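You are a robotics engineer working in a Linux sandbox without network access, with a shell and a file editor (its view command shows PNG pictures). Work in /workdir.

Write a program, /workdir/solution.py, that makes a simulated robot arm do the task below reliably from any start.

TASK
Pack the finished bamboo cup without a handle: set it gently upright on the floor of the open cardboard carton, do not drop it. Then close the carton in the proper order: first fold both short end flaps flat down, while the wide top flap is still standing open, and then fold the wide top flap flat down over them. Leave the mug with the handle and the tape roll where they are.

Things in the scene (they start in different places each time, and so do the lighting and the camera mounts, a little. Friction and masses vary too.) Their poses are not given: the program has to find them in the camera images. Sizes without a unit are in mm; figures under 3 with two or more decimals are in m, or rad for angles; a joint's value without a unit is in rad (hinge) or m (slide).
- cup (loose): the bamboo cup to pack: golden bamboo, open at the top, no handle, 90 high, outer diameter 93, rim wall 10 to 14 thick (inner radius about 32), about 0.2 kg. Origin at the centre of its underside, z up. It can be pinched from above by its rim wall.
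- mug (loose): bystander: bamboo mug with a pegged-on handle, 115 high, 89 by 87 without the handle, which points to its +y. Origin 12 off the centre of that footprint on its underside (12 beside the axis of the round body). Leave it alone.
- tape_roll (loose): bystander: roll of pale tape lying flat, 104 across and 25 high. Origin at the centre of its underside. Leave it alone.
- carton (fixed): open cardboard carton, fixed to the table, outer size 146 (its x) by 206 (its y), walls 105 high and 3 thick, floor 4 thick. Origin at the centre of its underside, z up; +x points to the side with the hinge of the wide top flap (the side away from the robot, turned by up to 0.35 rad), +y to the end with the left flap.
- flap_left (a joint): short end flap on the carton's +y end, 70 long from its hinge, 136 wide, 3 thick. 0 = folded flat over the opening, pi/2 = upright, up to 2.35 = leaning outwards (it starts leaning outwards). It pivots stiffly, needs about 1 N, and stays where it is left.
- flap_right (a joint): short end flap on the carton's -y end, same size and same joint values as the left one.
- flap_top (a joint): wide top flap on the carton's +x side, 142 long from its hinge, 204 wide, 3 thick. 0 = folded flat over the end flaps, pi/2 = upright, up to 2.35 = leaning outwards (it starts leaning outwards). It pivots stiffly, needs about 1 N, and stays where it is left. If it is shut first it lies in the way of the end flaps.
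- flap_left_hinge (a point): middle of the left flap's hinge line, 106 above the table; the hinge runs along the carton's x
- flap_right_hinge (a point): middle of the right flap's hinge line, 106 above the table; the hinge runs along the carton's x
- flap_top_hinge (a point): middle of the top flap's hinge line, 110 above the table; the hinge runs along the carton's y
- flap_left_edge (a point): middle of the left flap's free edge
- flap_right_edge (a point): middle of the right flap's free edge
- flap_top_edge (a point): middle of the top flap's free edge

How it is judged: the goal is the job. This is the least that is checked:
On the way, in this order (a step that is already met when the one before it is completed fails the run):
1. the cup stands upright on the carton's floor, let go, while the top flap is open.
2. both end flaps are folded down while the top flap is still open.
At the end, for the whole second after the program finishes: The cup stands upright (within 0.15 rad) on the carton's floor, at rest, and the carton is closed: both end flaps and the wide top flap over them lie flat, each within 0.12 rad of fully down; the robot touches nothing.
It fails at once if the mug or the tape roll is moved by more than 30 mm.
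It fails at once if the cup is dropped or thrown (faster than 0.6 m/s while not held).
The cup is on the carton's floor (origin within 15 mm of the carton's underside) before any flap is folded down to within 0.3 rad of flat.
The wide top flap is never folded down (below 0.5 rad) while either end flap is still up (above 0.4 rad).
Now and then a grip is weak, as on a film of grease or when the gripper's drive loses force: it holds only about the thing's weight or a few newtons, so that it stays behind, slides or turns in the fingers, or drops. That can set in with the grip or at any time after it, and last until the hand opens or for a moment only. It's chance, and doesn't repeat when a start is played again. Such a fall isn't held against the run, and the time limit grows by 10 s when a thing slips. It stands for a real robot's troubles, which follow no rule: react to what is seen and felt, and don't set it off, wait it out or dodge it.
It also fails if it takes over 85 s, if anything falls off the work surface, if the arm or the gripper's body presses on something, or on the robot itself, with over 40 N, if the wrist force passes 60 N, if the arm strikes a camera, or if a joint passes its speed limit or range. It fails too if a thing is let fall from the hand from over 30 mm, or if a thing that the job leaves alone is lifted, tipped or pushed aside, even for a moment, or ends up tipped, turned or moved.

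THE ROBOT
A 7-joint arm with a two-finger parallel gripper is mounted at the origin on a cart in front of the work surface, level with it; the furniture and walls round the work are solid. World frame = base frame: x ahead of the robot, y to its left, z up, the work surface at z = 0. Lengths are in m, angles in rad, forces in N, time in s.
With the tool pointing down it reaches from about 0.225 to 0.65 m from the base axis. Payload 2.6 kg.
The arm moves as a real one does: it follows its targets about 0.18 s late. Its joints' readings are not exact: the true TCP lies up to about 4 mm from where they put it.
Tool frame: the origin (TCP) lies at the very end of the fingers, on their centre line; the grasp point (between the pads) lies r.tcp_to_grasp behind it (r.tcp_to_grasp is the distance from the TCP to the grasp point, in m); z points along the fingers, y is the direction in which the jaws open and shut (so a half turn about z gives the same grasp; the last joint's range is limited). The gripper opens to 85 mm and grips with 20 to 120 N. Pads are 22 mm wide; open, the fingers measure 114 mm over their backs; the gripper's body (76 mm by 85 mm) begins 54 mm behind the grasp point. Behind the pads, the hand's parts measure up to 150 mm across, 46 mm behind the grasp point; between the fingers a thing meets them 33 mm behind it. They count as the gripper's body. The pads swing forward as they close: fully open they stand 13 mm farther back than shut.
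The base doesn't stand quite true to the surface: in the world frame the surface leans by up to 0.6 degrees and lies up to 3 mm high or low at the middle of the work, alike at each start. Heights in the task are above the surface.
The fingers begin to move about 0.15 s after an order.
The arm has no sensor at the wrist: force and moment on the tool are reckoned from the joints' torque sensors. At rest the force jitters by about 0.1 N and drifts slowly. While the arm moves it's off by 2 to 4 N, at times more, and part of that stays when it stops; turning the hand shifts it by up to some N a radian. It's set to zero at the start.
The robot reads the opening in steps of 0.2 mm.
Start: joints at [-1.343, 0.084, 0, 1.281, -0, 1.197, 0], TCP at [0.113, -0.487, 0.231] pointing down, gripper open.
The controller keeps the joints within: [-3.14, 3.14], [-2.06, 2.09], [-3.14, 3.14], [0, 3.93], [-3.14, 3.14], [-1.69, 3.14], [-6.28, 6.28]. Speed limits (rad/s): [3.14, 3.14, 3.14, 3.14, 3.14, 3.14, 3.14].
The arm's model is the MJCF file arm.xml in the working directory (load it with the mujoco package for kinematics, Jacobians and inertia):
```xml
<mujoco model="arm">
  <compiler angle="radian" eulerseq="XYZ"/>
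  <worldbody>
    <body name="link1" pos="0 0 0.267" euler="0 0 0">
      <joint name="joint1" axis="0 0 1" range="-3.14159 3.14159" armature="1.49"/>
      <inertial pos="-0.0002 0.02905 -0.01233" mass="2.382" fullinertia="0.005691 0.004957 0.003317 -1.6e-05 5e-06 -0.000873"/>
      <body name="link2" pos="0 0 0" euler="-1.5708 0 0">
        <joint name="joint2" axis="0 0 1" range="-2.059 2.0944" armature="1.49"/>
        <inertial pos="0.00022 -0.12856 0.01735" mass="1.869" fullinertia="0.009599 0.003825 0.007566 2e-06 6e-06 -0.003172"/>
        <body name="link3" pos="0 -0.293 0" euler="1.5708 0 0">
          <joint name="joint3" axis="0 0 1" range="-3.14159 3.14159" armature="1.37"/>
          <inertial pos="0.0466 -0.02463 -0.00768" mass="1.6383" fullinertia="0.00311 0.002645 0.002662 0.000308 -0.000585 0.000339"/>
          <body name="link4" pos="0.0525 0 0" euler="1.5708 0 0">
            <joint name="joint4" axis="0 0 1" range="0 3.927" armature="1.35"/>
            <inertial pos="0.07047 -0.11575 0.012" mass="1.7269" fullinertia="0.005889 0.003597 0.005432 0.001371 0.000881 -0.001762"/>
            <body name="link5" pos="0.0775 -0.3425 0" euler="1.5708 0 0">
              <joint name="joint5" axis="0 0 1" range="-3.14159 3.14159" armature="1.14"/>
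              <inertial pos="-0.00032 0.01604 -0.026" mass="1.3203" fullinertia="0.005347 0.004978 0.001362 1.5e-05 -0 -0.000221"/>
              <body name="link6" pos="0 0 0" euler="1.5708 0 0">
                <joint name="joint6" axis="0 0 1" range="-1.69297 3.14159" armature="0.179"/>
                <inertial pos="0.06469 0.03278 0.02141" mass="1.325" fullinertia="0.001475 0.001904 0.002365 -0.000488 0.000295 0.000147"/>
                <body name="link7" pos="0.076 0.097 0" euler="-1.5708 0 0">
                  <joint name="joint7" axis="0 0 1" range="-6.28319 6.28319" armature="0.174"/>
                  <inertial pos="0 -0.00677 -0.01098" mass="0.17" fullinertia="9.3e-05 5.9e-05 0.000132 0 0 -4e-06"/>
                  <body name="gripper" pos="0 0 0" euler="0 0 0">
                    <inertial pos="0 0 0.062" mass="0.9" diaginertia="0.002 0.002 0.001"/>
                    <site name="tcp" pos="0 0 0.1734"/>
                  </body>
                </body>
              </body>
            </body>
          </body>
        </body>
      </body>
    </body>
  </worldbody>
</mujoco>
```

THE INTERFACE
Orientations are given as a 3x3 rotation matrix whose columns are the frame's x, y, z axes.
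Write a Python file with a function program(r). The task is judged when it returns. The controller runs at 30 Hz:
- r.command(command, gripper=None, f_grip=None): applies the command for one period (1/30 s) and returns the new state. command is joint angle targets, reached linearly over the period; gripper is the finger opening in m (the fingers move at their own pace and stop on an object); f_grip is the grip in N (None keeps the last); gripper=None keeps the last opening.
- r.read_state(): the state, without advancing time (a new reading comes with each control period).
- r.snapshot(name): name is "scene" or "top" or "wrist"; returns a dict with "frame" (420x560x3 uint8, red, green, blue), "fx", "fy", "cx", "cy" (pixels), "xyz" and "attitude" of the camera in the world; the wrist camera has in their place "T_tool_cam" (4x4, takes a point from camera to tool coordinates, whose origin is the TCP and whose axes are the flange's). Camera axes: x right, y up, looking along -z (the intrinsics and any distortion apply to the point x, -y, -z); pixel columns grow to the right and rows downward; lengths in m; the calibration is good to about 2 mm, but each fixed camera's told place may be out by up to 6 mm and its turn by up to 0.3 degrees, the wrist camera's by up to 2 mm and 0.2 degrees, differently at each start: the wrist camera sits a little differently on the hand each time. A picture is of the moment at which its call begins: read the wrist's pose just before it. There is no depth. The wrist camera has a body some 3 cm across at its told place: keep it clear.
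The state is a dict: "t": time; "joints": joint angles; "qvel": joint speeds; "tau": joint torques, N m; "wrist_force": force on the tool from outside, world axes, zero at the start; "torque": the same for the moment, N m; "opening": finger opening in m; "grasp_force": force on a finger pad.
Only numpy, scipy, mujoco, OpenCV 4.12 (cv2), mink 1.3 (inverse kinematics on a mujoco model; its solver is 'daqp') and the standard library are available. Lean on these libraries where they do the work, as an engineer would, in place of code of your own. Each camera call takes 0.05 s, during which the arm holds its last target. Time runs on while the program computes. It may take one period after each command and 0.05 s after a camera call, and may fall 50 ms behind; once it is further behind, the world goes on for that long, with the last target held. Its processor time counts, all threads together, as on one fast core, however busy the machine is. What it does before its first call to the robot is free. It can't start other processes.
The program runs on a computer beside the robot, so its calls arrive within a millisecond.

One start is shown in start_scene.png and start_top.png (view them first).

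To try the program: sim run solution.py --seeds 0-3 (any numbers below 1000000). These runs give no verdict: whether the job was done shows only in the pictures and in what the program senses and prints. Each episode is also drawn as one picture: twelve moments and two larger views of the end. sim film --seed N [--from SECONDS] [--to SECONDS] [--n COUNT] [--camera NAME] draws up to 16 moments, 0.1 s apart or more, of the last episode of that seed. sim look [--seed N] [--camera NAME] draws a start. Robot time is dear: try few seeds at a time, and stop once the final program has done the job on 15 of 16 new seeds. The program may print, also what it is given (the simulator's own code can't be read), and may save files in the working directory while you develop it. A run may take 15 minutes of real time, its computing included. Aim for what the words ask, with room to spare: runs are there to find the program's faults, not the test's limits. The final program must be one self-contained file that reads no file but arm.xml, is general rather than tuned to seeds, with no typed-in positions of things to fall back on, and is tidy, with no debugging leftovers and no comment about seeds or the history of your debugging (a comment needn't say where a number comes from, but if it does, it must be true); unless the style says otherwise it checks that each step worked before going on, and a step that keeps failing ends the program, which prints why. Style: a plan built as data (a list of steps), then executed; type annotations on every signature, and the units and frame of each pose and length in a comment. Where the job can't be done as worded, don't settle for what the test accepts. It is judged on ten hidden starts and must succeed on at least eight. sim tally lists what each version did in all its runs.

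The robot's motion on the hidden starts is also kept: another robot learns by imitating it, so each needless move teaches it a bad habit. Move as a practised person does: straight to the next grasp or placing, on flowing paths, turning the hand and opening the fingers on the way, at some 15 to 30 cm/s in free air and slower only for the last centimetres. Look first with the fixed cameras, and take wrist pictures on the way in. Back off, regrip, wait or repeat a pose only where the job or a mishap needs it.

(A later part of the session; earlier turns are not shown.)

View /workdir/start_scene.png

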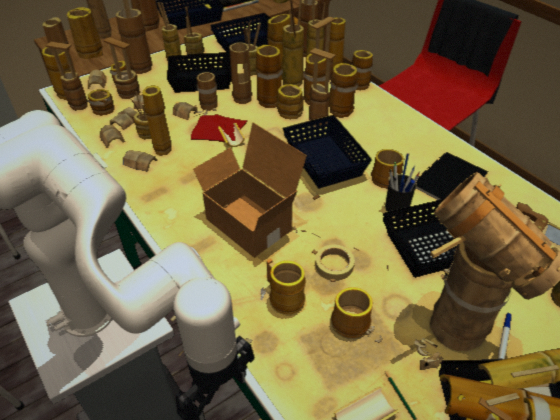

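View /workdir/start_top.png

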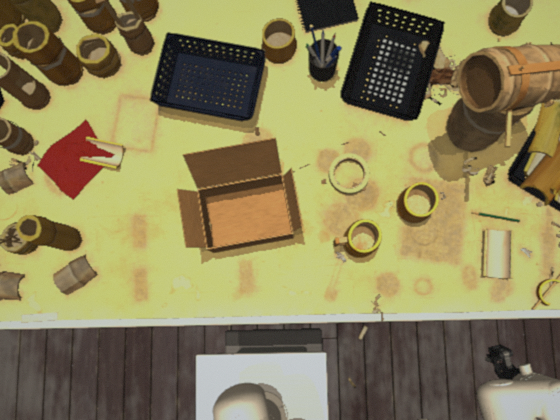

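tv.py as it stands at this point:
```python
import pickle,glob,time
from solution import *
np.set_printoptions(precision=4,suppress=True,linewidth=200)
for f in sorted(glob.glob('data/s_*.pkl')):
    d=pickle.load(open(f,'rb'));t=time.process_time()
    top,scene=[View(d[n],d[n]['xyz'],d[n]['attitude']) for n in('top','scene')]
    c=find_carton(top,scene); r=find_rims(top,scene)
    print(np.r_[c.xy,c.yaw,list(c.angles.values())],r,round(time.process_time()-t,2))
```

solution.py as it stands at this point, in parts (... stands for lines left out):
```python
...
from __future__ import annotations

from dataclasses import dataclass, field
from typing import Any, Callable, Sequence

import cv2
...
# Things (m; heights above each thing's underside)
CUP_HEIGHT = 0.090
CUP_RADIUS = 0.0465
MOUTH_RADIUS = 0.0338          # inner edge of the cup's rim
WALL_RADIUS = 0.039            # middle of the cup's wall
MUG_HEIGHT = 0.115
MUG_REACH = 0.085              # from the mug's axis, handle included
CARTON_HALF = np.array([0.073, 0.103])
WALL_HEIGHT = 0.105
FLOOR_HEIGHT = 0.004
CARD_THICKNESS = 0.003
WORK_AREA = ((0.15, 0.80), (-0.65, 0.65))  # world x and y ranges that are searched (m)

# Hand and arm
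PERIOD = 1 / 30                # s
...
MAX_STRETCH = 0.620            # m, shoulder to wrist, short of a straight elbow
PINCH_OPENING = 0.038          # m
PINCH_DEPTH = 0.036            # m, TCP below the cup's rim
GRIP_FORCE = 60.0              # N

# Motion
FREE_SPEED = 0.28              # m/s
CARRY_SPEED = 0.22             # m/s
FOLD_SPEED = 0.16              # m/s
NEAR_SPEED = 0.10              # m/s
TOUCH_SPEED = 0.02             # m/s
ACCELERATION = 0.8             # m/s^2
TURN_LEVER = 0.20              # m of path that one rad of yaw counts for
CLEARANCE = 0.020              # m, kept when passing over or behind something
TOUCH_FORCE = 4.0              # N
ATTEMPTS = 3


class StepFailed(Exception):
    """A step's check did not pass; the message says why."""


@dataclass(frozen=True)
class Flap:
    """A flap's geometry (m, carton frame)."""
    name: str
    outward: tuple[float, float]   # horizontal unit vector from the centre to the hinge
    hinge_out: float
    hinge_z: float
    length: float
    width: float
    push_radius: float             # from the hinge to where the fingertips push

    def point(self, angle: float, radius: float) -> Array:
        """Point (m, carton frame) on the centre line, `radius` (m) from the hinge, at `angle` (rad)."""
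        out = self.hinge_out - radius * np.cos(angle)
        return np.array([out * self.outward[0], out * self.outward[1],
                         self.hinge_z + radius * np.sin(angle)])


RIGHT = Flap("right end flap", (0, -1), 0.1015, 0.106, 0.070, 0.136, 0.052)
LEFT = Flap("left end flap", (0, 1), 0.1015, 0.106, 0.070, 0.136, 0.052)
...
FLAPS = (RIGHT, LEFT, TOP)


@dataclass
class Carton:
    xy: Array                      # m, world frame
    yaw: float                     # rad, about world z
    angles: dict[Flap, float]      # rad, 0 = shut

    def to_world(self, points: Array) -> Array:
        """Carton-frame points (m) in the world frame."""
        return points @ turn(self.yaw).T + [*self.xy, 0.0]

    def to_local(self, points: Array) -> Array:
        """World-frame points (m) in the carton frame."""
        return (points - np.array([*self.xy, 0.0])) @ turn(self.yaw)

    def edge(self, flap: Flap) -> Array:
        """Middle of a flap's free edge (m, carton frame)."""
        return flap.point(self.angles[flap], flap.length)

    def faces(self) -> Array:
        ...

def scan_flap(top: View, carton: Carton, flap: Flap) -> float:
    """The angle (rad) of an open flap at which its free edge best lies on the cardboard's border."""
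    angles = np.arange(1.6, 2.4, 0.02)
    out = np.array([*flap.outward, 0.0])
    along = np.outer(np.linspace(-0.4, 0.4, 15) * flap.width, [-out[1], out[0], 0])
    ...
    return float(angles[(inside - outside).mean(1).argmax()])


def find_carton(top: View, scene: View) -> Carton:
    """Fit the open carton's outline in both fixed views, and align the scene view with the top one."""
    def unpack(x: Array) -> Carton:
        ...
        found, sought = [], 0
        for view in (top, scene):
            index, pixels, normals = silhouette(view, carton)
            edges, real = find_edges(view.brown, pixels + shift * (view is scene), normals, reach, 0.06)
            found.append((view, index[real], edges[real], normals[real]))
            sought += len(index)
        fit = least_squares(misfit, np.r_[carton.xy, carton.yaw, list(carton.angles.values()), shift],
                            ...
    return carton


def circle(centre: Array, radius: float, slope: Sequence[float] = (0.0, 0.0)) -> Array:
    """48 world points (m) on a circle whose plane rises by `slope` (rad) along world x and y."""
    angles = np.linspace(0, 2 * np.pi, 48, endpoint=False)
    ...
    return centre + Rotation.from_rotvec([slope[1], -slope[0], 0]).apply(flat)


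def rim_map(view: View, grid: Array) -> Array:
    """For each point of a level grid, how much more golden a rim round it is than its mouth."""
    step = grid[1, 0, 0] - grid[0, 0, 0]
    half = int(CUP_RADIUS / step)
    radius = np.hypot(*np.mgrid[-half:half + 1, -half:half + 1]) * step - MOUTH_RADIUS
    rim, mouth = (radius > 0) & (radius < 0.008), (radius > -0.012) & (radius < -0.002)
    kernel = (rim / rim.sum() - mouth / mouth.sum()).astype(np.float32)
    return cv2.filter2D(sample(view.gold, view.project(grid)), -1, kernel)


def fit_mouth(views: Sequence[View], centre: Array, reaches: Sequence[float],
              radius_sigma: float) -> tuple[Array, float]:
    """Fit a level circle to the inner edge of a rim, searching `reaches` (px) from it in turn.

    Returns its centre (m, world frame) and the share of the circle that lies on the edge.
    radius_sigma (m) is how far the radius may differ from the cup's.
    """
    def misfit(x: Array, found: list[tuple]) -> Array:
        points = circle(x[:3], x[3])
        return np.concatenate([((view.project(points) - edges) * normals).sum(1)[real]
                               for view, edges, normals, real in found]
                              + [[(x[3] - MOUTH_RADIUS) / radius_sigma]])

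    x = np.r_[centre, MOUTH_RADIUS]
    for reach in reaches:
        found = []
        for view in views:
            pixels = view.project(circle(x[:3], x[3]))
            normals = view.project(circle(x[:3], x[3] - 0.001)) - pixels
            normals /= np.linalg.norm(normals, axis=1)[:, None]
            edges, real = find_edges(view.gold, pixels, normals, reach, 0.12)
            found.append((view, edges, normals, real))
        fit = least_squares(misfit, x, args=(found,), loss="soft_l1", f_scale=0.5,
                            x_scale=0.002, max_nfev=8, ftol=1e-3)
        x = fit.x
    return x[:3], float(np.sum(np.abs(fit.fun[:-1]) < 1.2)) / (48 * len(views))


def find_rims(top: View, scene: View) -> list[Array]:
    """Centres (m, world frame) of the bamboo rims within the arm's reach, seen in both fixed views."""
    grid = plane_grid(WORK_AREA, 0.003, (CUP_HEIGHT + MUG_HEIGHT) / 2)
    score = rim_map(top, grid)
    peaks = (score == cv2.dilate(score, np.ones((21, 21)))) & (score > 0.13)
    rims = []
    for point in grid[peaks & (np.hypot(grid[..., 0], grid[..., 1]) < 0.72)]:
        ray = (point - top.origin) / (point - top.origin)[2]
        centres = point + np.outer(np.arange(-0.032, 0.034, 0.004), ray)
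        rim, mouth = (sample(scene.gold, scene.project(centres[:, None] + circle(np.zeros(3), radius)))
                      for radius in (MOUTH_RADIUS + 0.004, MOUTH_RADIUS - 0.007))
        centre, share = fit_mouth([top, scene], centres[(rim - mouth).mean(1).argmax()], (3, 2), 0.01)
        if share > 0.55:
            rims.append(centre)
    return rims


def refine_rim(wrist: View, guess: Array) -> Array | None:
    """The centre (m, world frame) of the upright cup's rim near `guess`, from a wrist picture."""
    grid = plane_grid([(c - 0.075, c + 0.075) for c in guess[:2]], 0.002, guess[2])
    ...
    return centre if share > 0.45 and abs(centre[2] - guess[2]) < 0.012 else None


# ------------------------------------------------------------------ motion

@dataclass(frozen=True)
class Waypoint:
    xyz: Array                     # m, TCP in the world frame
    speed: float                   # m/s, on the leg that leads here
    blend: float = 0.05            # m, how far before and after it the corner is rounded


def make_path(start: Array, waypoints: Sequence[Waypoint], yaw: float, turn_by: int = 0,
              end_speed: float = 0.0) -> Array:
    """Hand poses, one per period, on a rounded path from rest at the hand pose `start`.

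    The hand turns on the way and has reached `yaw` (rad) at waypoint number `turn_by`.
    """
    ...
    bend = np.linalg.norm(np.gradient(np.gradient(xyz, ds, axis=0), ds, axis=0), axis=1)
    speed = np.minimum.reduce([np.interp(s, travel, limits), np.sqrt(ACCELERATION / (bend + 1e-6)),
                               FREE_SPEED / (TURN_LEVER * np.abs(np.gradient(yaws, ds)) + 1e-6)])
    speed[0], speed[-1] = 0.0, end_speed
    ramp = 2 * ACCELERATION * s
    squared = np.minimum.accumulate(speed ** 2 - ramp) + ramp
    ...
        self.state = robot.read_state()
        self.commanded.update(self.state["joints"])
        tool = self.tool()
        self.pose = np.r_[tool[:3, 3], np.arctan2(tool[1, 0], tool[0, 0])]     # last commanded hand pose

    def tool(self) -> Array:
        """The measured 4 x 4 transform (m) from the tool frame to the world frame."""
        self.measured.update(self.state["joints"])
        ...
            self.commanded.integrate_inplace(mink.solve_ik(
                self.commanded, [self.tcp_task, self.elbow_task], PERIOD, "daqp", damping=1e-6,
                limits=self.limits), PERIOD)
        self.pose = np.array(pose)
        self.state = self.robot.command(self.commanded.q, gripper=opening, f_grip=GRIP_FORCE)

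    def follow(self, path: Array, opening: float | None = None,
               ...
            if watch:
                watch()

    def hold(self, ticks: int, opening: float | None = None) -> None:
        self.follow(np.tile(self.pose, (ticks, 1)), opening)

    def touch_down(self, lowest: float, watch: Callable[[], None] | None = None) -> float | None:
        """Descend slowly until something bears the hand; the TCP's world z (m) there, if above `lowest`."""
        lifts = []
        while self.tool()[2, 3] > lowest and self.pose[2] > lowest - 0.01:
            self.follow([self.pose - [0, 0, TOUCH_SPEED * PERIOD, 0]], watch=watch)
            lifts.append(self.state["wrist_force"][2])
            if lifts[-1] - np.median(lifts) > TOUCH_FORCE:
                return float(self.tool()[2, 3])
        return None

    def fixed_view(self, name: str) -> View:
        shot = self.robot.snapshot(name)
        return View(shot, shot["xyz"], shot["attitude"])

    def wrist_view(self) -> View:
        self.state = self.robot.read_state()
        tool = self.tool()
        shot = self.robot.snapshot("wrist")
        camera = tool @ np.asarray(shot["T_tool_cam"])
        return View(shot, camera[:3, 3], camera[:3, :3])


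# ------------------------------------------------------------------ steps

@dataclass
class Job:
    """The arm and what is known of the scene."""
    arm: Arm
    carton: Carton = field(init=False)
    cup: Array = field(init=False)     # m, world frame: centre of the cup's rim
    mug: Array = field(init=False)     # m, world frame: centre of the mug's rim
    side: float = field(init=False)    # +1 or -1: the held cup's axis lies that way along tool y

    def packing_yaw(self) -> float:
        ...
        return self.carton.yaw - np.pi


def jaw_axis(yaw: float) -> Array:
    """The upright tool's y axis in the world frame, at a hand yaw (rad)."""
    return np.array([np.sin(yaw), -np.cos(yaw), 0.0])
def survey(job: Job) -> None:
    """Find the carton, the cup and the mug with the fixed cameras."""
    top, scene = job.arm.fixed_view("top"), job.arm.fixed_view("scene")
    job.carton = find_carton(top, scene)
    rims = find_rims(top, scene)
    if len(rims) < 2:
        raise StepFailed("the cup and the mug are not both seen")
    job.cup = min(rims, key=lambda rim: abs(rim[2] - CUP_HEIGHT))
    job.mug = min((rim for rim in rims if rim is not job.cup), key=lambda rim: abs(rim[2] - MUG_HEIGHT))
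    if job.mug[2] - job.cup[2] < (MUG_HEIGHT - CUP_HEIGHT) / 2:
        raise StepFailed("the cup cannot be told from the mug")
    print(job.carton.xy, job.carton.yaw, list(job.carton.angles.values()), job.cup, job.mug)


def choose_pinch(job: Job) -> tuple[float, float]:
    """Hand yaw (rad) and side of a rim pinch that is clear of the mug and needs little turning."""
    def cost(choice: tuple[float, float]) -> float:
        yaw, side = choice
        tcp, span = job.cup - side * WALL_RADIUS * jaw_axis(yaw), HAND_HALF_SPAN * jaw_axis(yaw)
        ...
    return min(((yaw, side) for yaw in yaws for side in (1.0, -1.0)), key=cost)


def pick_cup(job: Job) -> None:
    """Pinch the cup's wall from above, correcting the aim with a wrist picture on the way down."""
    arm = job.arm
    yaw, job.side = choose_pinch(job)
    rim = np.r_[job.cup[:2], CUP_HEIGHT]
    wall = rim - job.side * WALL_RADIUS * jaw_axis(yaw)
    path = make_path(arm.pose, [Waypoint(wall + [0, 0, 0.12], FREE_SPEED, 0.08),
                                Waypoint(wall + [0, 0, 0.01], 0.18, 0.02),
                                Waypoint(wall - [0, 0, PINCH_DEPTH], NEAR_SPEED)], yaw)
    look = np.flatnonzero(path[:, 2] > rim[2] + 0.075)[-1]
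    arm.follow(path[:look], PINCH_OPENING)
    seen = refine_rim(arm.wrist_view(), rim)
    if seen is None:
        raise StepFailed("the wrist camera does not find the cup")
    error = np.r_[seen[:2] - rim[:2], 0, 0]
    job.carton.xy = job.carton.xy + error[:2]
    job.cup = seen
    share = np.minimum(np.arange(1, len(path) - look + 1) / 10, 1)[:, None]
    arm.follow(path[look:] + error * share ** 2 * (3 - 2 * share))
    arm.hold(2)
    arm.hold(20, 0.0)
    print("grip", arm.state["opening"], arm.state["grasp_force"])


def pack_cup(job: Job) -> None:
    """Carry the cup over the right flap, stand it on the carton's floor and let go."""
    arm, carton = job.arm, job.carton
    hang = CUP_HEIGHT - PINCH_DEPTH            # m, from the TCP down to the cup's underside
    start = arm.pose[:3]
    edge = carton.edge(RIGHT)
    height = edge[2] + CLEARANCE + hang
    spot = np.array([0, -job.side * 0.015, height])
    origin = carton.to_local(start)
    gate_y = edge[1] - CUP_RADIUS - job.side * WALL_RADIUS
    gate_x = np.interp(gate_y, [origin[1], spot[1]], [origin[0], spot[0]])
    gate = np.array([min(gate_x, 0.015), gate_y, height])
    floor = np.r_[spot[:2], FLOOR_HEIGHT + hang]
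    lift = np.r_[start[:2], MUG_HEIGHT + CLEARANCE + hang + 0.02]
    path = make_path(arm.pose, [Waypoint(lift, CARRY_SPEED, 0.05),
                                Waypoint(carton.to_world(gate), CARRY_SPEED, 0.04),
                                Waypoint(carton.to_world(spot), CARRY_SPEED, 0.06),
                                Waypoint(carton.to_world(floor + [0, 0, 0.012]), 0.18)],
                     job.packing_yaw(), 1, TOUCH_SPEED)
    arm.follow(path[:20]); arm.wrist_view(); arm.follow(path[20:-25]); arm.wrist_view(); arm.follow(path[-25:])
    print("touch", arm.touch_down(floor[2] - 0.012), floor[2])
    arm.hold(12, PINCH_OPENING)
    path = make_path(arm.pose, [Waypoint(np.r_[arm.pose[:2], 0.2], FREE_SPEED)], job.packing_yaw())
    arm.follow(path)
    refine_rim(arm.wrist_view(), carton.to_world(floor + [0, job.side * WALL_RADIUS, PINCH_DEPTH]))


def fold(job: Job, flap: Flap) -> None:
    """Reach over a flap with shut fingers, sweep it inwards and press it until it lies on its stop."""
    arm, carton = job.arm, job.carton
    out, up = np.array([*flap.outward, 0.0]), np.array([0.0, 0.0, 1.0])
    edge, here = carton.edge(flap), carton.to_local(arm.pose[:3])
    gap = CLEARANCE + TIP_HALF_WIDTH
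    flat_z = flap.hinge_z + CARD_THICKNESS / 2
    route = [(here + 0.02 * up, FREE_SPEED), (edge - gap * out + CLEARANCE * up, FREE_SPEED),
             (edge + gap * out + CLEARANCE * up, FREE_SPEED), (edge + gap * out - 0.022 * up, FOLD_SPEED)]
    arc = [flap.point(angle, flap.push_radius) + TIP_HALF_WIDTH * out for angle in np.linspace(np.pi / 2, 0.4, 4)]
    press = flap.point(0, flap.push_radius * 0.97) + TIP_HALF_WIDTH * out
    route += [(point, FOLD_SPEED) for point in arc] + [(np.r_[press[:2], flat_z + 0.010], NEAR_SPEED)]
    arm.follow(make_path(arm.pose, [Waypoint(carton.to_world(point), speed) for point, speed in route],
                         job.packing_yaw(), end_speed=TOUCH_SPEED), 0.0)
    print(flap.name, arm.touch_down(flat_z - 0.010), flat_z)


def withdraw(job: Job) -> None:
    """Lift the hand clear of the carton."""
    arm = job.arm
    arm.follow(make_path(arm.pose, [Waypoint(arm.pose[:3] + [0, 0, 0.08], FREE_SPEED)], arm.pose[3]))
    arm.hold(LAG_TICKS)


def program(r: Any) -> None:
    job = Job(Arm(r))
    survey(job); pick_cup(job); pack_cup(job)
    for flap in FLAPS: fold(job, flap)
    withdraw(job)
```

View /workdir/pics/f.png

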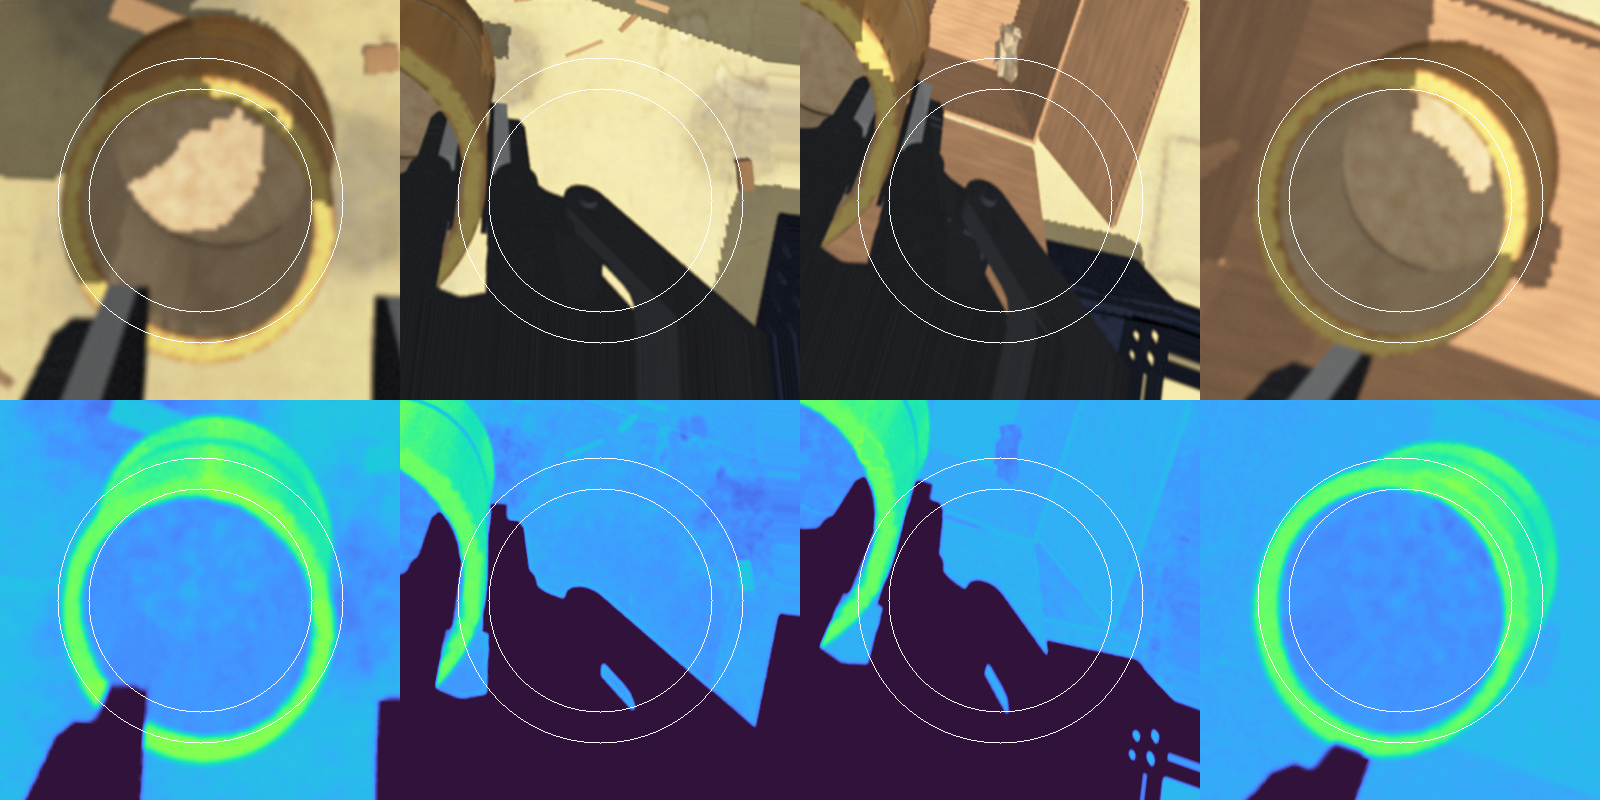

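```bash
cd /workdir; cat > edit.py <<'E'
s=open('solution.py').read()
def rep(a,b):
    global s
    assert s.count(a)==1,a
    s=s.replace(a,b)
def between(a,b,new):
    global s
    i=s.index(a); j=s.index(b,i) if b else len(s)
    s=s[:i]+new+s[j:]
rep("MOUTH_RADIUS = 0.0338          # inner edge of the cup's rim","MOUTH_RADIUS = 0.035           # inner edge of the cup's rim, which is slightly oval")
rep("WALL_RADIUS = 0.039 ","WALL_RADIUS = 0.038 ")
rep("CARD_THICKNESS = 0.003\n","CARD_THICKNESS = 0.003\nFLAP_LIMIT = 2.35              # rad, leaning farthest outwards\n")
rep("GRIP_FORCE = 60.0              # N\n","""GRIP_FORCE = 60.0              # N
EMPTY_OPENING = 0.004          # m, below this nothing is between the pads
HANG = CUP_HEIGHT - PINCH_DEPTH    # m, from the TCP down to the held cup's underside
SLID_HANG = CUP_HEIGHT + 0.010     # m, the most this can be once the cup has slid or turned
""")
rep("TOUCH_FORCE = 4.0              # N\nATTEMPTS = 3\n","""HEIGHT_TOLERANCE = 0.010       # m, of a felt surface from where it should be
TOUCH_FORCE = 5.0              # N
BUMP_FORCE = 15.0              # N, upwards on the hand where nothing should touch it
ATTEMPTS = 3                   # per step
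""")
rep("np.arange(1.6, 2.4, 0.02)","np.arange(np.pi / 2, FLAP_LIMIT + 0.02, 0.02)")
between("def circle(","def rim_map",'''def circle(centre: Array, radius: float) -> Array:
    """48 points (m, world frame) on a level circle."""
    angles = np.linspace(0, 2 * np.pi, 48, endpoint=False)
    return centre + radius * np.c_[np.cos(angles), np.sin(angles), np.zeros(48)]


def mouth_pixels(view: View, centre: Array, radius: float) -> tuple[Array, Array]:
    """A level circle (m, world frame) as pixels, with their inward unit normals."""
    pixels = view.project(circle(centre, radius))
    normals = view.project(circle(centre, radius - 0.001)) - pixels
    return pixels, normals / np.linalg.norm(normals, axis=1)[:, None]


''')
rep("(radius > 0) & (radius < 0.008), (radius > -0.012) & (radius < -0.002)","(radius > -0.002) & (radius < 0.006), (radius > -0.014) & (radius < -0.004)")
between("def fit_mouth(","def find_rims",'''def fit_mouth(views: Sequence[View], centre: Array, reaches: Sequence[float],
              tolerance: float) -> tuple[Array, float, float]:
    """Fit a level circle to the inner edge of a rim, searching `reaches` (px) from it in turn.

    Returns its centre (m, world frame), its radius (m) and the share of it that lies within
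    `tolerance` (px) of the edge.  A single view cannot tell the height, which then stays as given.
    """
    def misfit(x: Array, found: list[tuple]) -> Array:
        points = circle(x[:3], x[3])
        return np.concatenate([((view.project(points) - edges) * normals).sum(1)[real]
                               for view, normals, edges, real in found]
                              + [[(x[2] - centre[2]) * (1e4 if len(views) == 1 else 0)]])

    x = np.r_[centre, MOUTH_RADIUS]
    for reach in reaches:
        found = []
        for view in views:
            pixels, normals = mouth_pixels(view, x[:3], x[3])
            found.append((view, normals, *find_edges(view.gold, pixels, normals, reach, RIM_CONTRAST)))
        fit = least_squares(misfit, x, args=(found,), loss="soft_l1", f_scale=tolerance / 2,
                            x_scale=0.002, max_nfev=8, ftol=1e-3)
        x = fit.x
    return x[:3], float(x[3]), float(np.sum(np.abs(fit.fun[:-1]) < tolerance)) / (48 * len(views))


''')
rep("WORK_AREA = (","\n# Vision\nCARD_CONTRAST = 0.06           # least step in log(red / green) at a cardboard edge\nRIM_CONTRAST = 0.12            # least step in log(green / blue) at a rim's inner edge\nWORK_AREA = (")
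rep("edges, real = find_edges(view.brown, pixels + shift * (view is scene), normals, reach, 0.06)","edges, real = find_edges(view.brown, pixels + shift * (view is scene), normals,\n                                     reach, CARD_CONTRAST)")
rep("(score > 0.13)","(score > RIM_CONTRAST)")
rep("(MOUTH_RADIUS + 0.004, MOUTH_RADIUS - 0.007)","(MOUTH_RADIUS + 0.002, MOUTH_RADIUS - 0.009)")
rep("centre, share = fit_mouth([top, scene], centres[(rim - mouth).mean(1).argmax()], (3, 2), 0.01)","centre, _, share = fit_mouth([top, scene], centres[(rim - mouth).mean(1).argmax()], (3, 2), 1.2)")
between("def refine_rim(","# ------------------------------------------------------------------ motion",'''def find_cup(wrist: View, guess: Array, spread: float, mug: Array) -> Array | None:
    """The centre of the upright cup's rim within `spread` (m) of `guess`, from a wrist picture.

    `mug` is the centre of the mug's rim, which is passed over.  Points are in m, world frame.
    """
    grid = plane_grid([(c - spread - CUP_RADIUS, c + spread + CUP_RADIUS) for c in guess[:2]],
                      0.0025, guess[2])
    ray = mug - wrist.origin
    mug_seen = wrist.origin + ray * (guess[2] - wrist.origin[2]) / ray[2]
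    allowed = ((np.linalg.norm(grid - guess, axis=-1) < spread)
               & (np.linalg.norm(grid - mug_seen, axis=-1) > CUP_RADIUS))
    best = grid[allowed][rim_map(wrist, grid)[allowed].argmax()]
    centre, radius, share = fit_mouth([wrist], best, (8, 5), 3.5)
    return centre if share > 0.55 and abs(radius - MOUTH_RADIUS) < 0.003 else None


class HeldRim:
    """Where the rim lay in the wrist picture when the cup was gripped."""

    def __init__(self, wrist: View, centre: Array) -> None:
        pixels, normals = mouth_pixels(wrist, centre, MOUTH_RADIUS)      # centre: m, world frame
        edges, real = find_edges(wrist.gold, pixels, normals, 20, RIM_CONTRAST)
        real &= sample(wrist.gold, (edges + 6 * normals)[None])[0] > RIM_CONTRAST    # not a black finger
        self.edges, self.normals = edges[real], normals[real]            # px

    def has_moved(self, wrist: View) -> bool:
        if len(self.edges) == 0:
            return False
        edges, real = find_edges(wrist.gold, self.edges, self.normals, 12, RIM_CONTRAST / 2)
        return bool(np.mean(real & (np.linalg.norm(edges - self.edges, axis=1) < 6)) < 0.6)


''')
rep('''turn_by: int = 0,
              end_speed: float = 0.0) -> Array:
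    """Hand poses, one per period, on a rounded path from rest at the hand pose `start`.
''','''turn_by: int = 0,
              start_speed: float = 0.0, end_speed: float = 0.0) -> Array:
    """Hand poses, one per period, on a rounded path from the hand pose `start` (speeds in m/s).
''')
rep("speed[0], speed[-1] = 0.0, end_speed","speed[0], speed[-1] = start_speed, end_speed")
rep("# last commanded hand pose\n","# last commanded hand pose\n        self.stride = np.zeros(4)                                              # its change in the last period\n")
rep("        self.pose = np.array(pose)\n","        self.pose, self.stride = np.array(pose), pose - self.pose\n")
between("    def hold(self","    def fixed_view",'''    def hold(self, ticks: int, opening: float | None = None) -> None:
        self.follow(np.tile(self.pose, (ticks, 1)), opening)

    def brake(self) -> None:
        """Come to rest smoothly along the present direction."""
        self.follow(self.pose + np.outer(np.cumsum([0.8, 0.6, 0.4, 0.2, 0.0]), self.stride))

    def check_no_bump(self) -> None:
        if self.state["wrist_force"][2] > BUMP_FORCE:
            raise StepFailed("the hand has come down on something")

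    def touch_down(self, lowest: float, watch: Callable[[], None] | None = None) -> float | None:
        """Descend slowly until something bears the hand; the TCP's world z (m) there, if above `lowest`."""
        forces = []
        while self.pose[2] > lowest - TOUCH_SPEED * LAG_TICKS * PERIOD:
            self.follow([self.pose - [0, 0, TOUCH_SPEED * PERIOD, 0]], watch=watch)
            forces.append(self.state["wrist_force"][2])
            if forces[-1] > min(np.median(forces) + TOUCH_FORCE, BUMP_FORCE):
                height = float(self.tool()[2, 3])
                self.step(np.r_[self.pose[:2], (self.pose[2] + height) / 2, self.pose[3]])
                return height
        return None

    def is_holding(self) -> bool:
        return self.state["opening"] > EMPTY_OPENING and self.state["grasp_force"] > 0.2

    def let_go(self) -> None:
        """Open the fingers and wait until they are off the cup's wall."""
        for _ in range(30):
            self.hold(1, PINCH_OPENING)
            if self.state["opening"] > PINCH_OPENING / 2:
                return
        raise StepFailed("the fingers do not open")

''')
between("@dataclass\nclass Job","def jaw_axis",'''@dataclass
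class Job:
    """The arm and what is known of the scene."""
    arm: Arm
    carton: Carton = field(init=False)
    cup: Array = field(init=False)     # m, world frame: centre of the cup's rim where it last stood
    mug: Array = field(init=False)     # m, world frame: centre of the mug's rim
    side: float = field(init=False)    # +1 or -1: the held cup's axis lies that way along tool y
    pinch: Array = field(init=False)   # hand pose at which the cup was gripped
    held: HeldRim = field(init=False)
    cup_from_fixed_cameras: bool = True

    def packing_yaw(self) -> float:
        """Hand yaw (rad) over the carton: jaws along its length, camera away from the top flap."""
        return self.carton.yaw - np.pi


''')
between("    print(job.carton.xy","\n\ndef choose_pinch","")
rep("    job.cup = min(rims, key=lambda rim: abs(rim[2] - CUP_HEIGHT))","    job.cup = min(rims, key=lambda rim: abs(rim[2] - CUP_HEIGHT))")
between("def pick_cup(",None,'''def pick_cup(job: Job) -> None:
    """Pinch the cup's wall from above, correcting the aim with a wrist picture on the way down."""
    arm = job.arm
    yaw, job.side = choose_pinch(job)
    rim = np.r_[job.cup[:2], CUP_HEIGHT]
    wall = rim - job.side * WALL_RADIUS * jaw_axis(yaw)
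    path = make_path(arm.pose, [Waypoint(np.r_[wall[:2], min(arm.pose[2], 0.21)], FREE_SPEED, 0.08),
                                Waypoint(wall + [0, 0, 0.01], LOWER_SPEED, 0.02),
                                Waypoint(wall - [0, 0, PINCH_DEPTH], NEAR_SPEED)], yaw)
    if job.cup_from_fixed_cameras:
        look = np.flatnonzero(path[:, 2] > CUP_HEIGHT + 0.075)[-1]
        arm.follow(path[:look], PINCH_OPENING)
        seen = find_cup(arm.wrist_view(), rim, 0.03, job.mug)
        if seen is None:
            raise StepFailed("the wrist camera does not find the cup")
        # The top camera's error at the cup holds for its neighbours too.
        error = np.r_[seen[:2] - rim[:2], 0]
        job.carton.xy, job.mug, job.cup = job.carton.xy + error[:2], job.mug + error, seen
        job.cup_from_fixed_cameras = False
        share = np.minimum(np.arange(1, len(path) - look + 1) / 10, 1)[:, None]
        path = path[look:] + np.r_[error, 0] * share ** 2 * (3 - 2 * share)
    arm.follow(path, PINCH_OPENING, arm.check_no_bump)
    job.pinch = arm.pose
    for _ in range(25):
        before = arm.state["opening"]
        arm.hold(1, 0.0)
        if arm.state["grasp_force"] > GRIP_FORCE / 2 and abs(arm.state["opening"] - before) < 0.0005:
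            break
    else:
        raise StepFailed("the grip is too weak")
    if not EMPTY_OPENING < arm.state["opening"] < PINCH_OPENING / 2:
        raise StepFailed("the fingers are not shut on the cup's wall")
    job.held = HeldRim(arm.wrist_view(), job.cup)


def carry_route(job: Job, hang: float) -> list[Array]:
    """TCP points (m, world frame) for a cup that hangs `hang` (m) below it: above the pinch,
    before the right flap and wide of the top flap, and above the cup's place in the carton."""
    carton = job.carton
    edge, origin = carton.edge(RIGHT), carton.to_local(job.pinch[:3])
    spot = np.array([0, -job.side * 0.015, edge[2] + CLEARANCE + hang])
    gate_y = edge[1] - CUP_RADIUS - job.side * WALL_RADIUS
    gate_x = np.interp(gate_y, [origin[1], spot[1]], [origin[0], spot[0]])
    gate = np.array([min(gate_x, TOP.hinge_out - CUP_RADIUS - CLEARANCE / 2), gate_y, spot[2]])
    return [np.r_[job.pinch[:2], MUG_HEIGHT + 2 * CLEARANCE + hang], *carton.to_world(np.array([gate, spot]))]


def pack_cup(job: Job) -> None:
    """Carry the cup over the right flap, stand it on the carton's floor and let go."""
    arm = job.arm
    opening = arm.state["opening"]

    def check_held() -> None:
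        if arm.state["opening"] < EMPTY_OPENING:
            raise StepFailed("the cup has slipped out of the fingers")

    def check_grip() -> None:
        check_held()
        arm.check_no_bump()
        if arm.state["grasp_force"] < GRIP_FORCE / 3 or abs(arm.state["opening"] - opening) > 0.002:
            raise GripSlipping("the grip on the cup is giving way")

    lift, gate, spot = carry_route(job, HANG)
    floor = FLOOR_HEIGHT + HANG            # m, world z of the TCP when the cup stands in the carton
    path = make_path(arm.pose, [Waypoint(lift, CARRY_SPEED), Waypoint(gate, CARRY_SPEED, 0.04),
                                Waypoint(spot, CARRY_SPEED, 0.06),
                                Waypoint(np.r_[spot[:2], floor + HEIGHT_TOLERANCE], LOWER_SPEED)],
                     job.packing_yaw(), turn_by=1, end_speed=TOUCH_SPEED)
    looks = np.flatnonzero(path[:, 2] > SLID_HANG + 2 * CLEARANCE)[[0, -1]]
    try:
        for leg in np.split(path, looks)[:2]:
            arm.follow(leg, watch=check_grip)
            if job.held.has_moved(arm.wrist_view()):
                raise GripSlipping("the cup has shifted in the fingers")
        arm.follow(path[looks[1]:], watch=check_grip)
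    except GripSlipping as trouble:
        if job.carton.to_local(arm.pose[:3])[1] < job.carton.to_local(gate)[1]:
            raise
        print(f"{trouble}; setting it down with care")
        arm.brake()
        low = min(arm.pose[2], FLOOR_HEIGHT + SLID_HANG)
        arm.follow(make_path(arm.pose, [Waypoint(np.r_[spot[:2], arm.pose[2]], CARRY_SPEED, 0.03),
                                        Waypoint(np.r_[spot[:2], low], LOWER_SPEED)],
                             job.packing_yaw(), end_speed=TOUCH_SPEED), watch=check_held)
    arm.touch_down(floor - HEIGHT_TOLERANCE, check_held)
    arm.let_go()
    job.cup = np.r_[spot[:2], FLOOR_HEIGHT + CUP_HEIGHT] + job.side * WALL_RADIUS * jaw_axis(arm.pose[3])
    arm.follow(make_path(arm.pose, [Waypoint(np.r_[spot[:2], LOOK_HEIGHT], FREE_SPEED)],
                         arm.pose[3], end_speed=FOLD_SPEED))
    seen = find_cup(arm.wrist_view(), job.cup, 0.04, job.mug)
    if seen is None or not is_in_carton(job.carton, seen):
        raise StepFailed("the cup is not seen standing in the carton")


def is_in_carton(carton: Carton, point: Array) -> bool:
    """Whether a cup whose axis passes through `point` (m, world frame) is inside the walls."""
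    return bool(np.all(np.abs(carton.to_local(point)[:2]) < CARTON_HALF - MOUTH_RADIUS))


def fold(job: Job, flap: Flap) -> None:
    """Reach over a flap with shut fingers, sweep it inwards and press it until it lies on its stop."""
    arm, carton = job.arm, job.carton
    out, up = np.array([*flap.outward, 0.0]), np.array([0.0, 0.0, 1.0])     # carton frame
    edge, here = carton.edge(flap), carton.to_local(arm.pose[:3])
    over = np.r_[edge[:2], max(edge[2] + CLEARANCE, here[2])]
    gap = (CLEARANCE + TIP_HALF_WIDTH) * out
    flat = flap.hinge_z + CARD_THICKNESS / 2     # m, world z of the shut flap's upper face
    arc = [flap.point(angle, flap.push_radius) + TIP_HALF_WIDTH * out
           for angle in (*np.linspace(np.pi / 2, 0.4, 4), 0.3)]
    arc[-1][2] = flat + HEIGHT_TOLERANCE
    route = ([(point, FREE_SPEED) for point in (here + CLEARANCE * up, over - gap, over + gap)]
             + [(point, FOLD_SPEED) for point in (edge + gap - HOOK_DEPTH * up, *arc)])
    arm.follow(make_path(arm.pose, [Waypoint(carton.to_world(point), speed) for point, speed in route],
                         job.packing_yaw(), start_speed=max(arm.stride[2] / PERIOD, 0.0),
                         end_speed=TOUCH_SPEED), 0.0)
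    stop = arm.touch_down(flat - HEIGHT_TOLERANCE)
    if stop is None or stop > flat + HEIGHT_TOLERANCE:
        raise StepFailed(f"the {flap.name} is not felt lying flat")
    arm.hold(1)
    carton.angles[flap] = 0.0


def rise(arm: Arm, height: float, opening: float | None = None) -> None:
    """Lift the TCP straight up to world z = `height` (m), if it is lower, and come to rest."""
    if arm.pose[2] < height - 0.001:
        arm.follow(make_path(arm.pose, [Waypoint(np.r_[arm.pose[:2], height], FREE_SPEED)], arm.pose[3]),
                   opening)
    arm.hold(LAG_TICKS, opening)


def withdraw(job: Job) -> None:
    """Lift the hand clear of the closed carton."""
    rise(job.arm, LOOK_HEIGHT)


# ------------------------------------------------------------------ recoveries
# Each returns the name of the step to go on with.

def put_back(job: Job) -> None:
    """Stand the cup, still in the fingers, where it was picked up, and let go."""
    arm = job.arm

    def check_held() -> None:
        if arm.state["opening"] < EMPTY_OPENING:
            raise StepFailed("the cup has slipped out of the fingers")

    if arm.pose[2] > job.pinch[2] + 0.001:
        route = [np.r_[job.pinch[:2], arm.pose[2]]]
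        if job.carton.to_local(arm.pose[:3])[1] > -CARTON_HALF[1]:
            route = carry_route(job, SLID_HANG)[::-1]
        route.append(np.r_[job.pinch[:2], min(route[-1][2], SLID_HANG)])
        arm.follow(make_path(arm.pose, [Waypoint(point, CARRY_SPEED, 0.03) for point in route],
                             arm.pose[3]), watch=check_held)
        arm.touch_down(job.pinch[2], check_held)
    arm.let_go()


def recover_cup(job: Job) -> str:
    """Free the hand, and look where the cup now stands."""
    arm = job.arm
    if arm.state["wrist_force"][2] < BUMP_FORCE:
        arm.brake()
    if arm.is_holding():
        try:
            put_back(job)
        except StepFailed as trouble:
            print(trouble)
            arm.brake()
    for height, spread in ((LOOK_HEIGHT, 0.07), (0.32, 0.22)):
        rise(arm, height, PINCH_OPENING)
        seen = find_cup(arm.wrist_view(), np.r_[arm.pose[:2], CUP_HEIGHT], spread, job.mug)
        if seen is not None:
            job.cup, job.cup_from_fixed_cameras = seen, False
            return "fold the right end flap" if is_in_carton(job.carton, seen) else "pick the cup"
    raise StepFailed("the cup is not seen standing upright")


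def recover_fold(job: Job, flap: Flap) -> str:
    """Rise above the flap, whose angle is now unknown, so as to sweep its whole range."""
    rise(job.arm, flap.hinge_z + flap.length + CLEARANCE)
    job.carton.angles[flap] = FLAP_LIMIT
    return f"fold the {flap.name}"


# ------------------------------------------------------------------ plan

@dataclass(frozen=True)
class Step:
    name: str
    run: Callable[[Job], None]                     # raises StepFailed if its check does not pass
    recover: Callable[[Job], str] | None = None    # None: the step is simply tried again


PLAN = [
    Step("survey", survey),
    Step("pick the cup", pick_cup, recover_cup),
    Step("pack the cup", pack_cup, recover_cup),
    *(Step(f"fold the {flap.name}", partial(fold, flap=flap), partial(recover_fold, flap=flap))
      for flap in FLAPS),
    Step("withdraw", withdraw),
]


def program(r: Any) -> None:
    """Execute the plan; a step that keeps failing, or a failed recovery, ends the program."""
    job = Job(Arm(r))
    names = [step.name for step in PLAN]
    failures = dict.fromkeys(names, 0)
    index = 0
    while index < len(PLAN):
        step = PLAN[index]
        try:
            step.run(job)
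            index += 1
        except StepFailed as trouble:
            print(f"{step.name}: {trouble}")
            failures[step.name] += 1
            try:
                index = names.index(step.recover(job)) if step.recover else index
            except StepFailed as reason:
                print(f"Stopped: {reason}.")
                return
            if failures[step.name] == ATTEMPTS and index <= names.index(step.name):
                print(f"Stopped: '{step.name}' failed {ATTEMPTS} times.")
                return
    print("Done: the cup is packed and the carton is closed.")
''')
rep("from typing import","from functools import partial\nfrom typing import")
rep("FOLD_SPEED = 0.16 ","LOWER_SPEED = 0.18             # m/s\nFOLD_SPEED = 0.16 ")
rep("HEIGHT_TOLERANCE = 0.010 ","HOOK_DEPTH = 0.022             # m, fingertips below the edge of a flap they start to push\nLOOK_HEIGHT = 0.175            # m, world z of the TCP from which the wrist camera sees the whole rim\nHEIGHT_TOLERANCE = 0.010 ")
rep('''

@dataclass(frozen=True)
class Flap:''','''

class GripSlipping(StepFailed):
    """The cup is still in the fingers, but no longer held firmly or as it was gripped."""


@dataclass(frozen=True)
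class Flap:''')
open('solution.py','w').write(s)
E
python edit.py
cat > harness.txt <<'E'


import pickle as _pk, time as _tm
_program = program
class _Rec:
    def __init__(s, r): s.r=r; s.log=[]; s.pics=[]; s.tcp_to_grasp=r.tcp_to_grasp
    def command(s, q, gripper=None, f_grip=None):
        st=s.r.command(q, gripper=gripper, f_grip=f_grip); s.log.append((np.array(q),gripper,st)); return st
    def read_state(s): return s.r.read_state()
    def snapshot(s,n):
        st=s.r.read_state(); p=s.r.snapshot(n); s.pics.append((n,st,p)); return p
def _spy(o,n,show=lambda a,v:v):
    f=o[n] if isinstance(o,dict) else getattr(o,n)
    def g(*a,**k):
        v=f(*a,**k); x=show(a,v)
        if x is not ...: print('  ',n,x)
        return v
    o.__setitem__(n,g) if isinstance(o,dict) else setattr(o,n,g)
def _steady(a,v):
    h,w=a; e,real=find_edges(w.gold,h.edges,h.normals,12,RIM_CONTRAST/2); d=np.linalg.norm(e-h.edges,axis=1)
    return v,len(d),round(np.mean(real&(d<6)),2),round(np.median(d),1)
def program(r):
    np.set_printoptions(precision=4,suppress=True,legacy='1.25',linewidth=200)
    G=globals()
    _spy(G,'find_carton',lambda a,c:np.r_[c.xy,c.yaw,list(c.angles.values())]); _spy(G,'find_rims')
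    _spy(G,'fit_mouth',lambda a,v:(v[0]-a[1],round(v[1],4),round(v[2],2)) if len(a[0])==1 else ...)
    _spy(G,'find_cup',lambda a,v:None if v is None else v-a[1])
    _spy(Arm,'touch_down',lambda a,v:v and round(v-a[1]-.01,4)); _spy(HeldRim,'has_moved',_steady)
    rec=_Rec(r)
    try: _program(rec)
    finally:
        t=r.read_state()['t']
        for n in ('scene','wrist'): rec.snapshot(n)
        f=f"data/r_{_tm.time_ns()}.pkl"; print(f, 't',t)
        _pk.dump((rec.log,rec.pics),open(f,'wb'))
E
OMP_NUM_THREADS=1 python tv.py; cat solution.py harness.txt > dev.py; sim run dev.py --seeds 1-4
```

```text
[ 0.4771  0.052  -0.2927  2.0258  2.148   1.7603] [array([ 0.4912, -0.386 ,  0.1157]), array([ 0.5949, -0.2427,  0.0905])] 0.11
[0.4874 0.1229 0.3119 1.9308 1.8928 1.9186] [array([ 0.4294, -0.2458,  0.0856]), array([ 0.4927, -0.3924,  0.1118])] 0.09
[ 0.5055  0.0464 -0.3421  1.9548  2.0949  1.8364] [array([ 0.4544, -0.2226,  0.1124]), array([ 0.6052, -0.2334,  0.0869])] 0.09
[0.4581 0.0394 0.0541 2.1522 2.1352 1.7874] [array([ 0.4971, -0.4007,  0.0915]), array([ 0.6099, -0.2804,  0.1165])] 0.14
[ 0.4936  0.0542 -0.0917  2.2759  1.8918  1.839 ] [array([ 0.4898, -0.3758,  0.1172]), array([ 0.6077, -0.2664,  0.091 ])] 0.15
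[ 0.52    0.0733 -0.3011  1.9096  2.2188  1.895 ] [array([ 0.4385, -0.2525,  0.0869]), array([ 0.4895, -0.3971,  0.1142])] 0.16
[ 0.5152  0.1008 -0.1585  2.1328  2.0246  1.7198] [array([ 0.4107, -0.2531,  0.1121]), array([ 0.5807, -0.2302,  0.0887])] 0.14
[ 0.5022  0.1119 -0.2001  2.3266  2.0887  1.7682] [array([ 0.4917, -0.401 ,  0.0857]), array([ 0.6025, -0.2522,  0.1122])] 0.09
[0.4771 0.1174 0.199  2.1078 2.1019 1.8826] [array([ 0.4752, -0.4148,  0.1172]), array([ 0.5829, -0.2533,  0.0913])] 0.1
[ 0.5273  0.0432 -0.2486  2.263   1.8684  1.7846] [array([ 0.4931, -0.393 ,  0.113 ]), array([ 0.5966, -0.2292,  0.0879])] 0.08
[0.5275 0.0512 0.19   1.9369 2.1659 1.9303] [array([ 0.4548, -0.2311,  0.0861]), array([ 0.583 , -0.2406,  0.1128])] 0.1
[ 0.4532  0.071  -0.3378  2.1185  2.1681  1.9912] [array([ 0.4186, -0.2442,  0.1168]), array([ 0.4981, -0.409 ,  0.0932])] 0.1
seed 1: ran (19.82 s)
  peaks (forces smoothed over 0.04 s; joint_speed as a share of its limit): {'wrist_N': 14.09, 'joint_speed': 0.63}
  printed:
       find_carton [0.4874 0.1229 0.3119 1.9308 1.8928 1.9186]
       find_rims [array([ 0.4294, -0.2458,  0.0856]), array([ 0.4927, -0.3924,  0.1118])]
       fit_mouth (array([ 0.0016, -0.0005,  0.    ]), 0.0353, 0.88)
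       find_cup [ 0.0101 -0.007   0.    ]
       has_moved (False, 17, 1.0, 0.1)
       has_moved (False, 17, 1.0, 0.1)
       touch_down -0.0008
       fit_mouth (array([-0.0007, -0.0006,  0.    ]), 0.0353, 0.9)
       find_cup [ 0.0028 -0.0046  0.    ]
       touch_down 0.003
       touch_down 0.0024
       touch_down 0.0021
    Done: the cup is packed and the carton is closed.
    data/r_1799217679298283278.pkl t 18.4167
seed 2: ran (20.35 s)
  peaks (forces smoothed over 0.04 s; joint_speed as a share of its limit): {'wrist_N': 14.78, 'joint_speed': 0.6}
  printed:
       find_carton [ 0.4771  0.052  -0.2927  2.0258  2.148   1.7603]
       find_rims [array([ 0.4912, -0.386 ,  0.1157]), array([ 0.5949, -0.2427,  0.0905])]
       fit_mouth (array([ 0.0011, -0.0004, -0.    ]), 0.0347, 0.94)
       find_cup [ 0.0021  0.0006 -0.    ]
       has_moved (False, 22, 1.0, 0.1)
       has_moved (False, 22, 0.95, 0.3)
       touch_down -0.0017
       fit_mouth (array([-0.0001,  0.0009, -0.    ]), 0.0346, 0.88)
       find_cup [ 0.0034 -0.0031 -0.    ]
       touch_down 0.0028
       touch_down 0.0026
       touch_down 0.0021
    Done: the cup is packed and the carton is closed.
    data/r_1799217681098398717.pkl t 18.95
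seed 3: ran (20.35 s)
  peaks (forces smoothed over 0.04 s; joint_speed as a share of its limit): {'wrist_N': 17.37, 'joint_speed': 0.57}
  printed:
       find_carton [0.4581 0.0394 0.0541 2.1522 2.1352 1.7874]
       find_rims [array([ 0.4971, -0.4007,  0.0915]), array([ 0.6099, -0.2804,  0.1165])]
       fit_mouth (array([ 0.0014,  0.0005, -0.    ]), 0.0349, 0.88)
       find_cup [ 0.0049  0.004  -0.    ]
       has_moved (False, 19, 1.0, 0.1)
       has_moved (False, 19, 1.0, 0.7)
       touch_down -0.0015
       fit_mouth (array([ 0.0001, -0.001 , -0.    ]), 0.0349, 0.88)
       find_cup [ 0.0011 -0.0025 -0.    ]
       touch_down 0.0027
       touch_down 0.0024
       touch_down 0.0021
    Done: the cup is packed and the carton is closed.
    data/r_1799217678305046396.pkl t 18.95
seed 4: ran (20.05 s)
  peaks (forces smoothed over 0.04 s; joint_speed as a share of its limit): {'wrist_N': 13.54, 'joint_speed': 0.6}
  printed:
       find_carton [ 0.52    0.0733 -0.3011  1.9096  2.2188  1.895 ]
       find_rims [array([ 0.4385, -0.2525,  0.0869]), array([ 0.4895, -0.3971,  0.1142])]
       fit_mouth (array([ 0.0008, -0.001 , -0.    ]), 0.0349, 0.92)
       find_cup [ 0.0093 -0.0025 -0.    ]
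       has_moved (False, 20, 1.0, 0.1)
       has_moved (False, 20, 1.0, 0.1)
       touch_down -0.0008
       fit_mouth (array([ 0.0009,  0.0003, -0.    ]), 0.0344, 0.85)
       find_cup [-0.0031 -0.0012 -0.    ]
       touch_down 0.003
       touch_down 0.003
       touch_down 0.0022
    Done: the cup is packed and the carton is closed.
    data/r_1799217679826698908.pkl t 18.65
seed 1 drawn, picture: /workdir/pics/film_17_1.png
seed 2 drawn, picture: /workdir/pics/film_17_2.png
seed 3 drawn, picture: /workdir/pics/film_17_3.png
seed 4 drawn, picture: /workdir/pics/film_17_4.png
4 run
```

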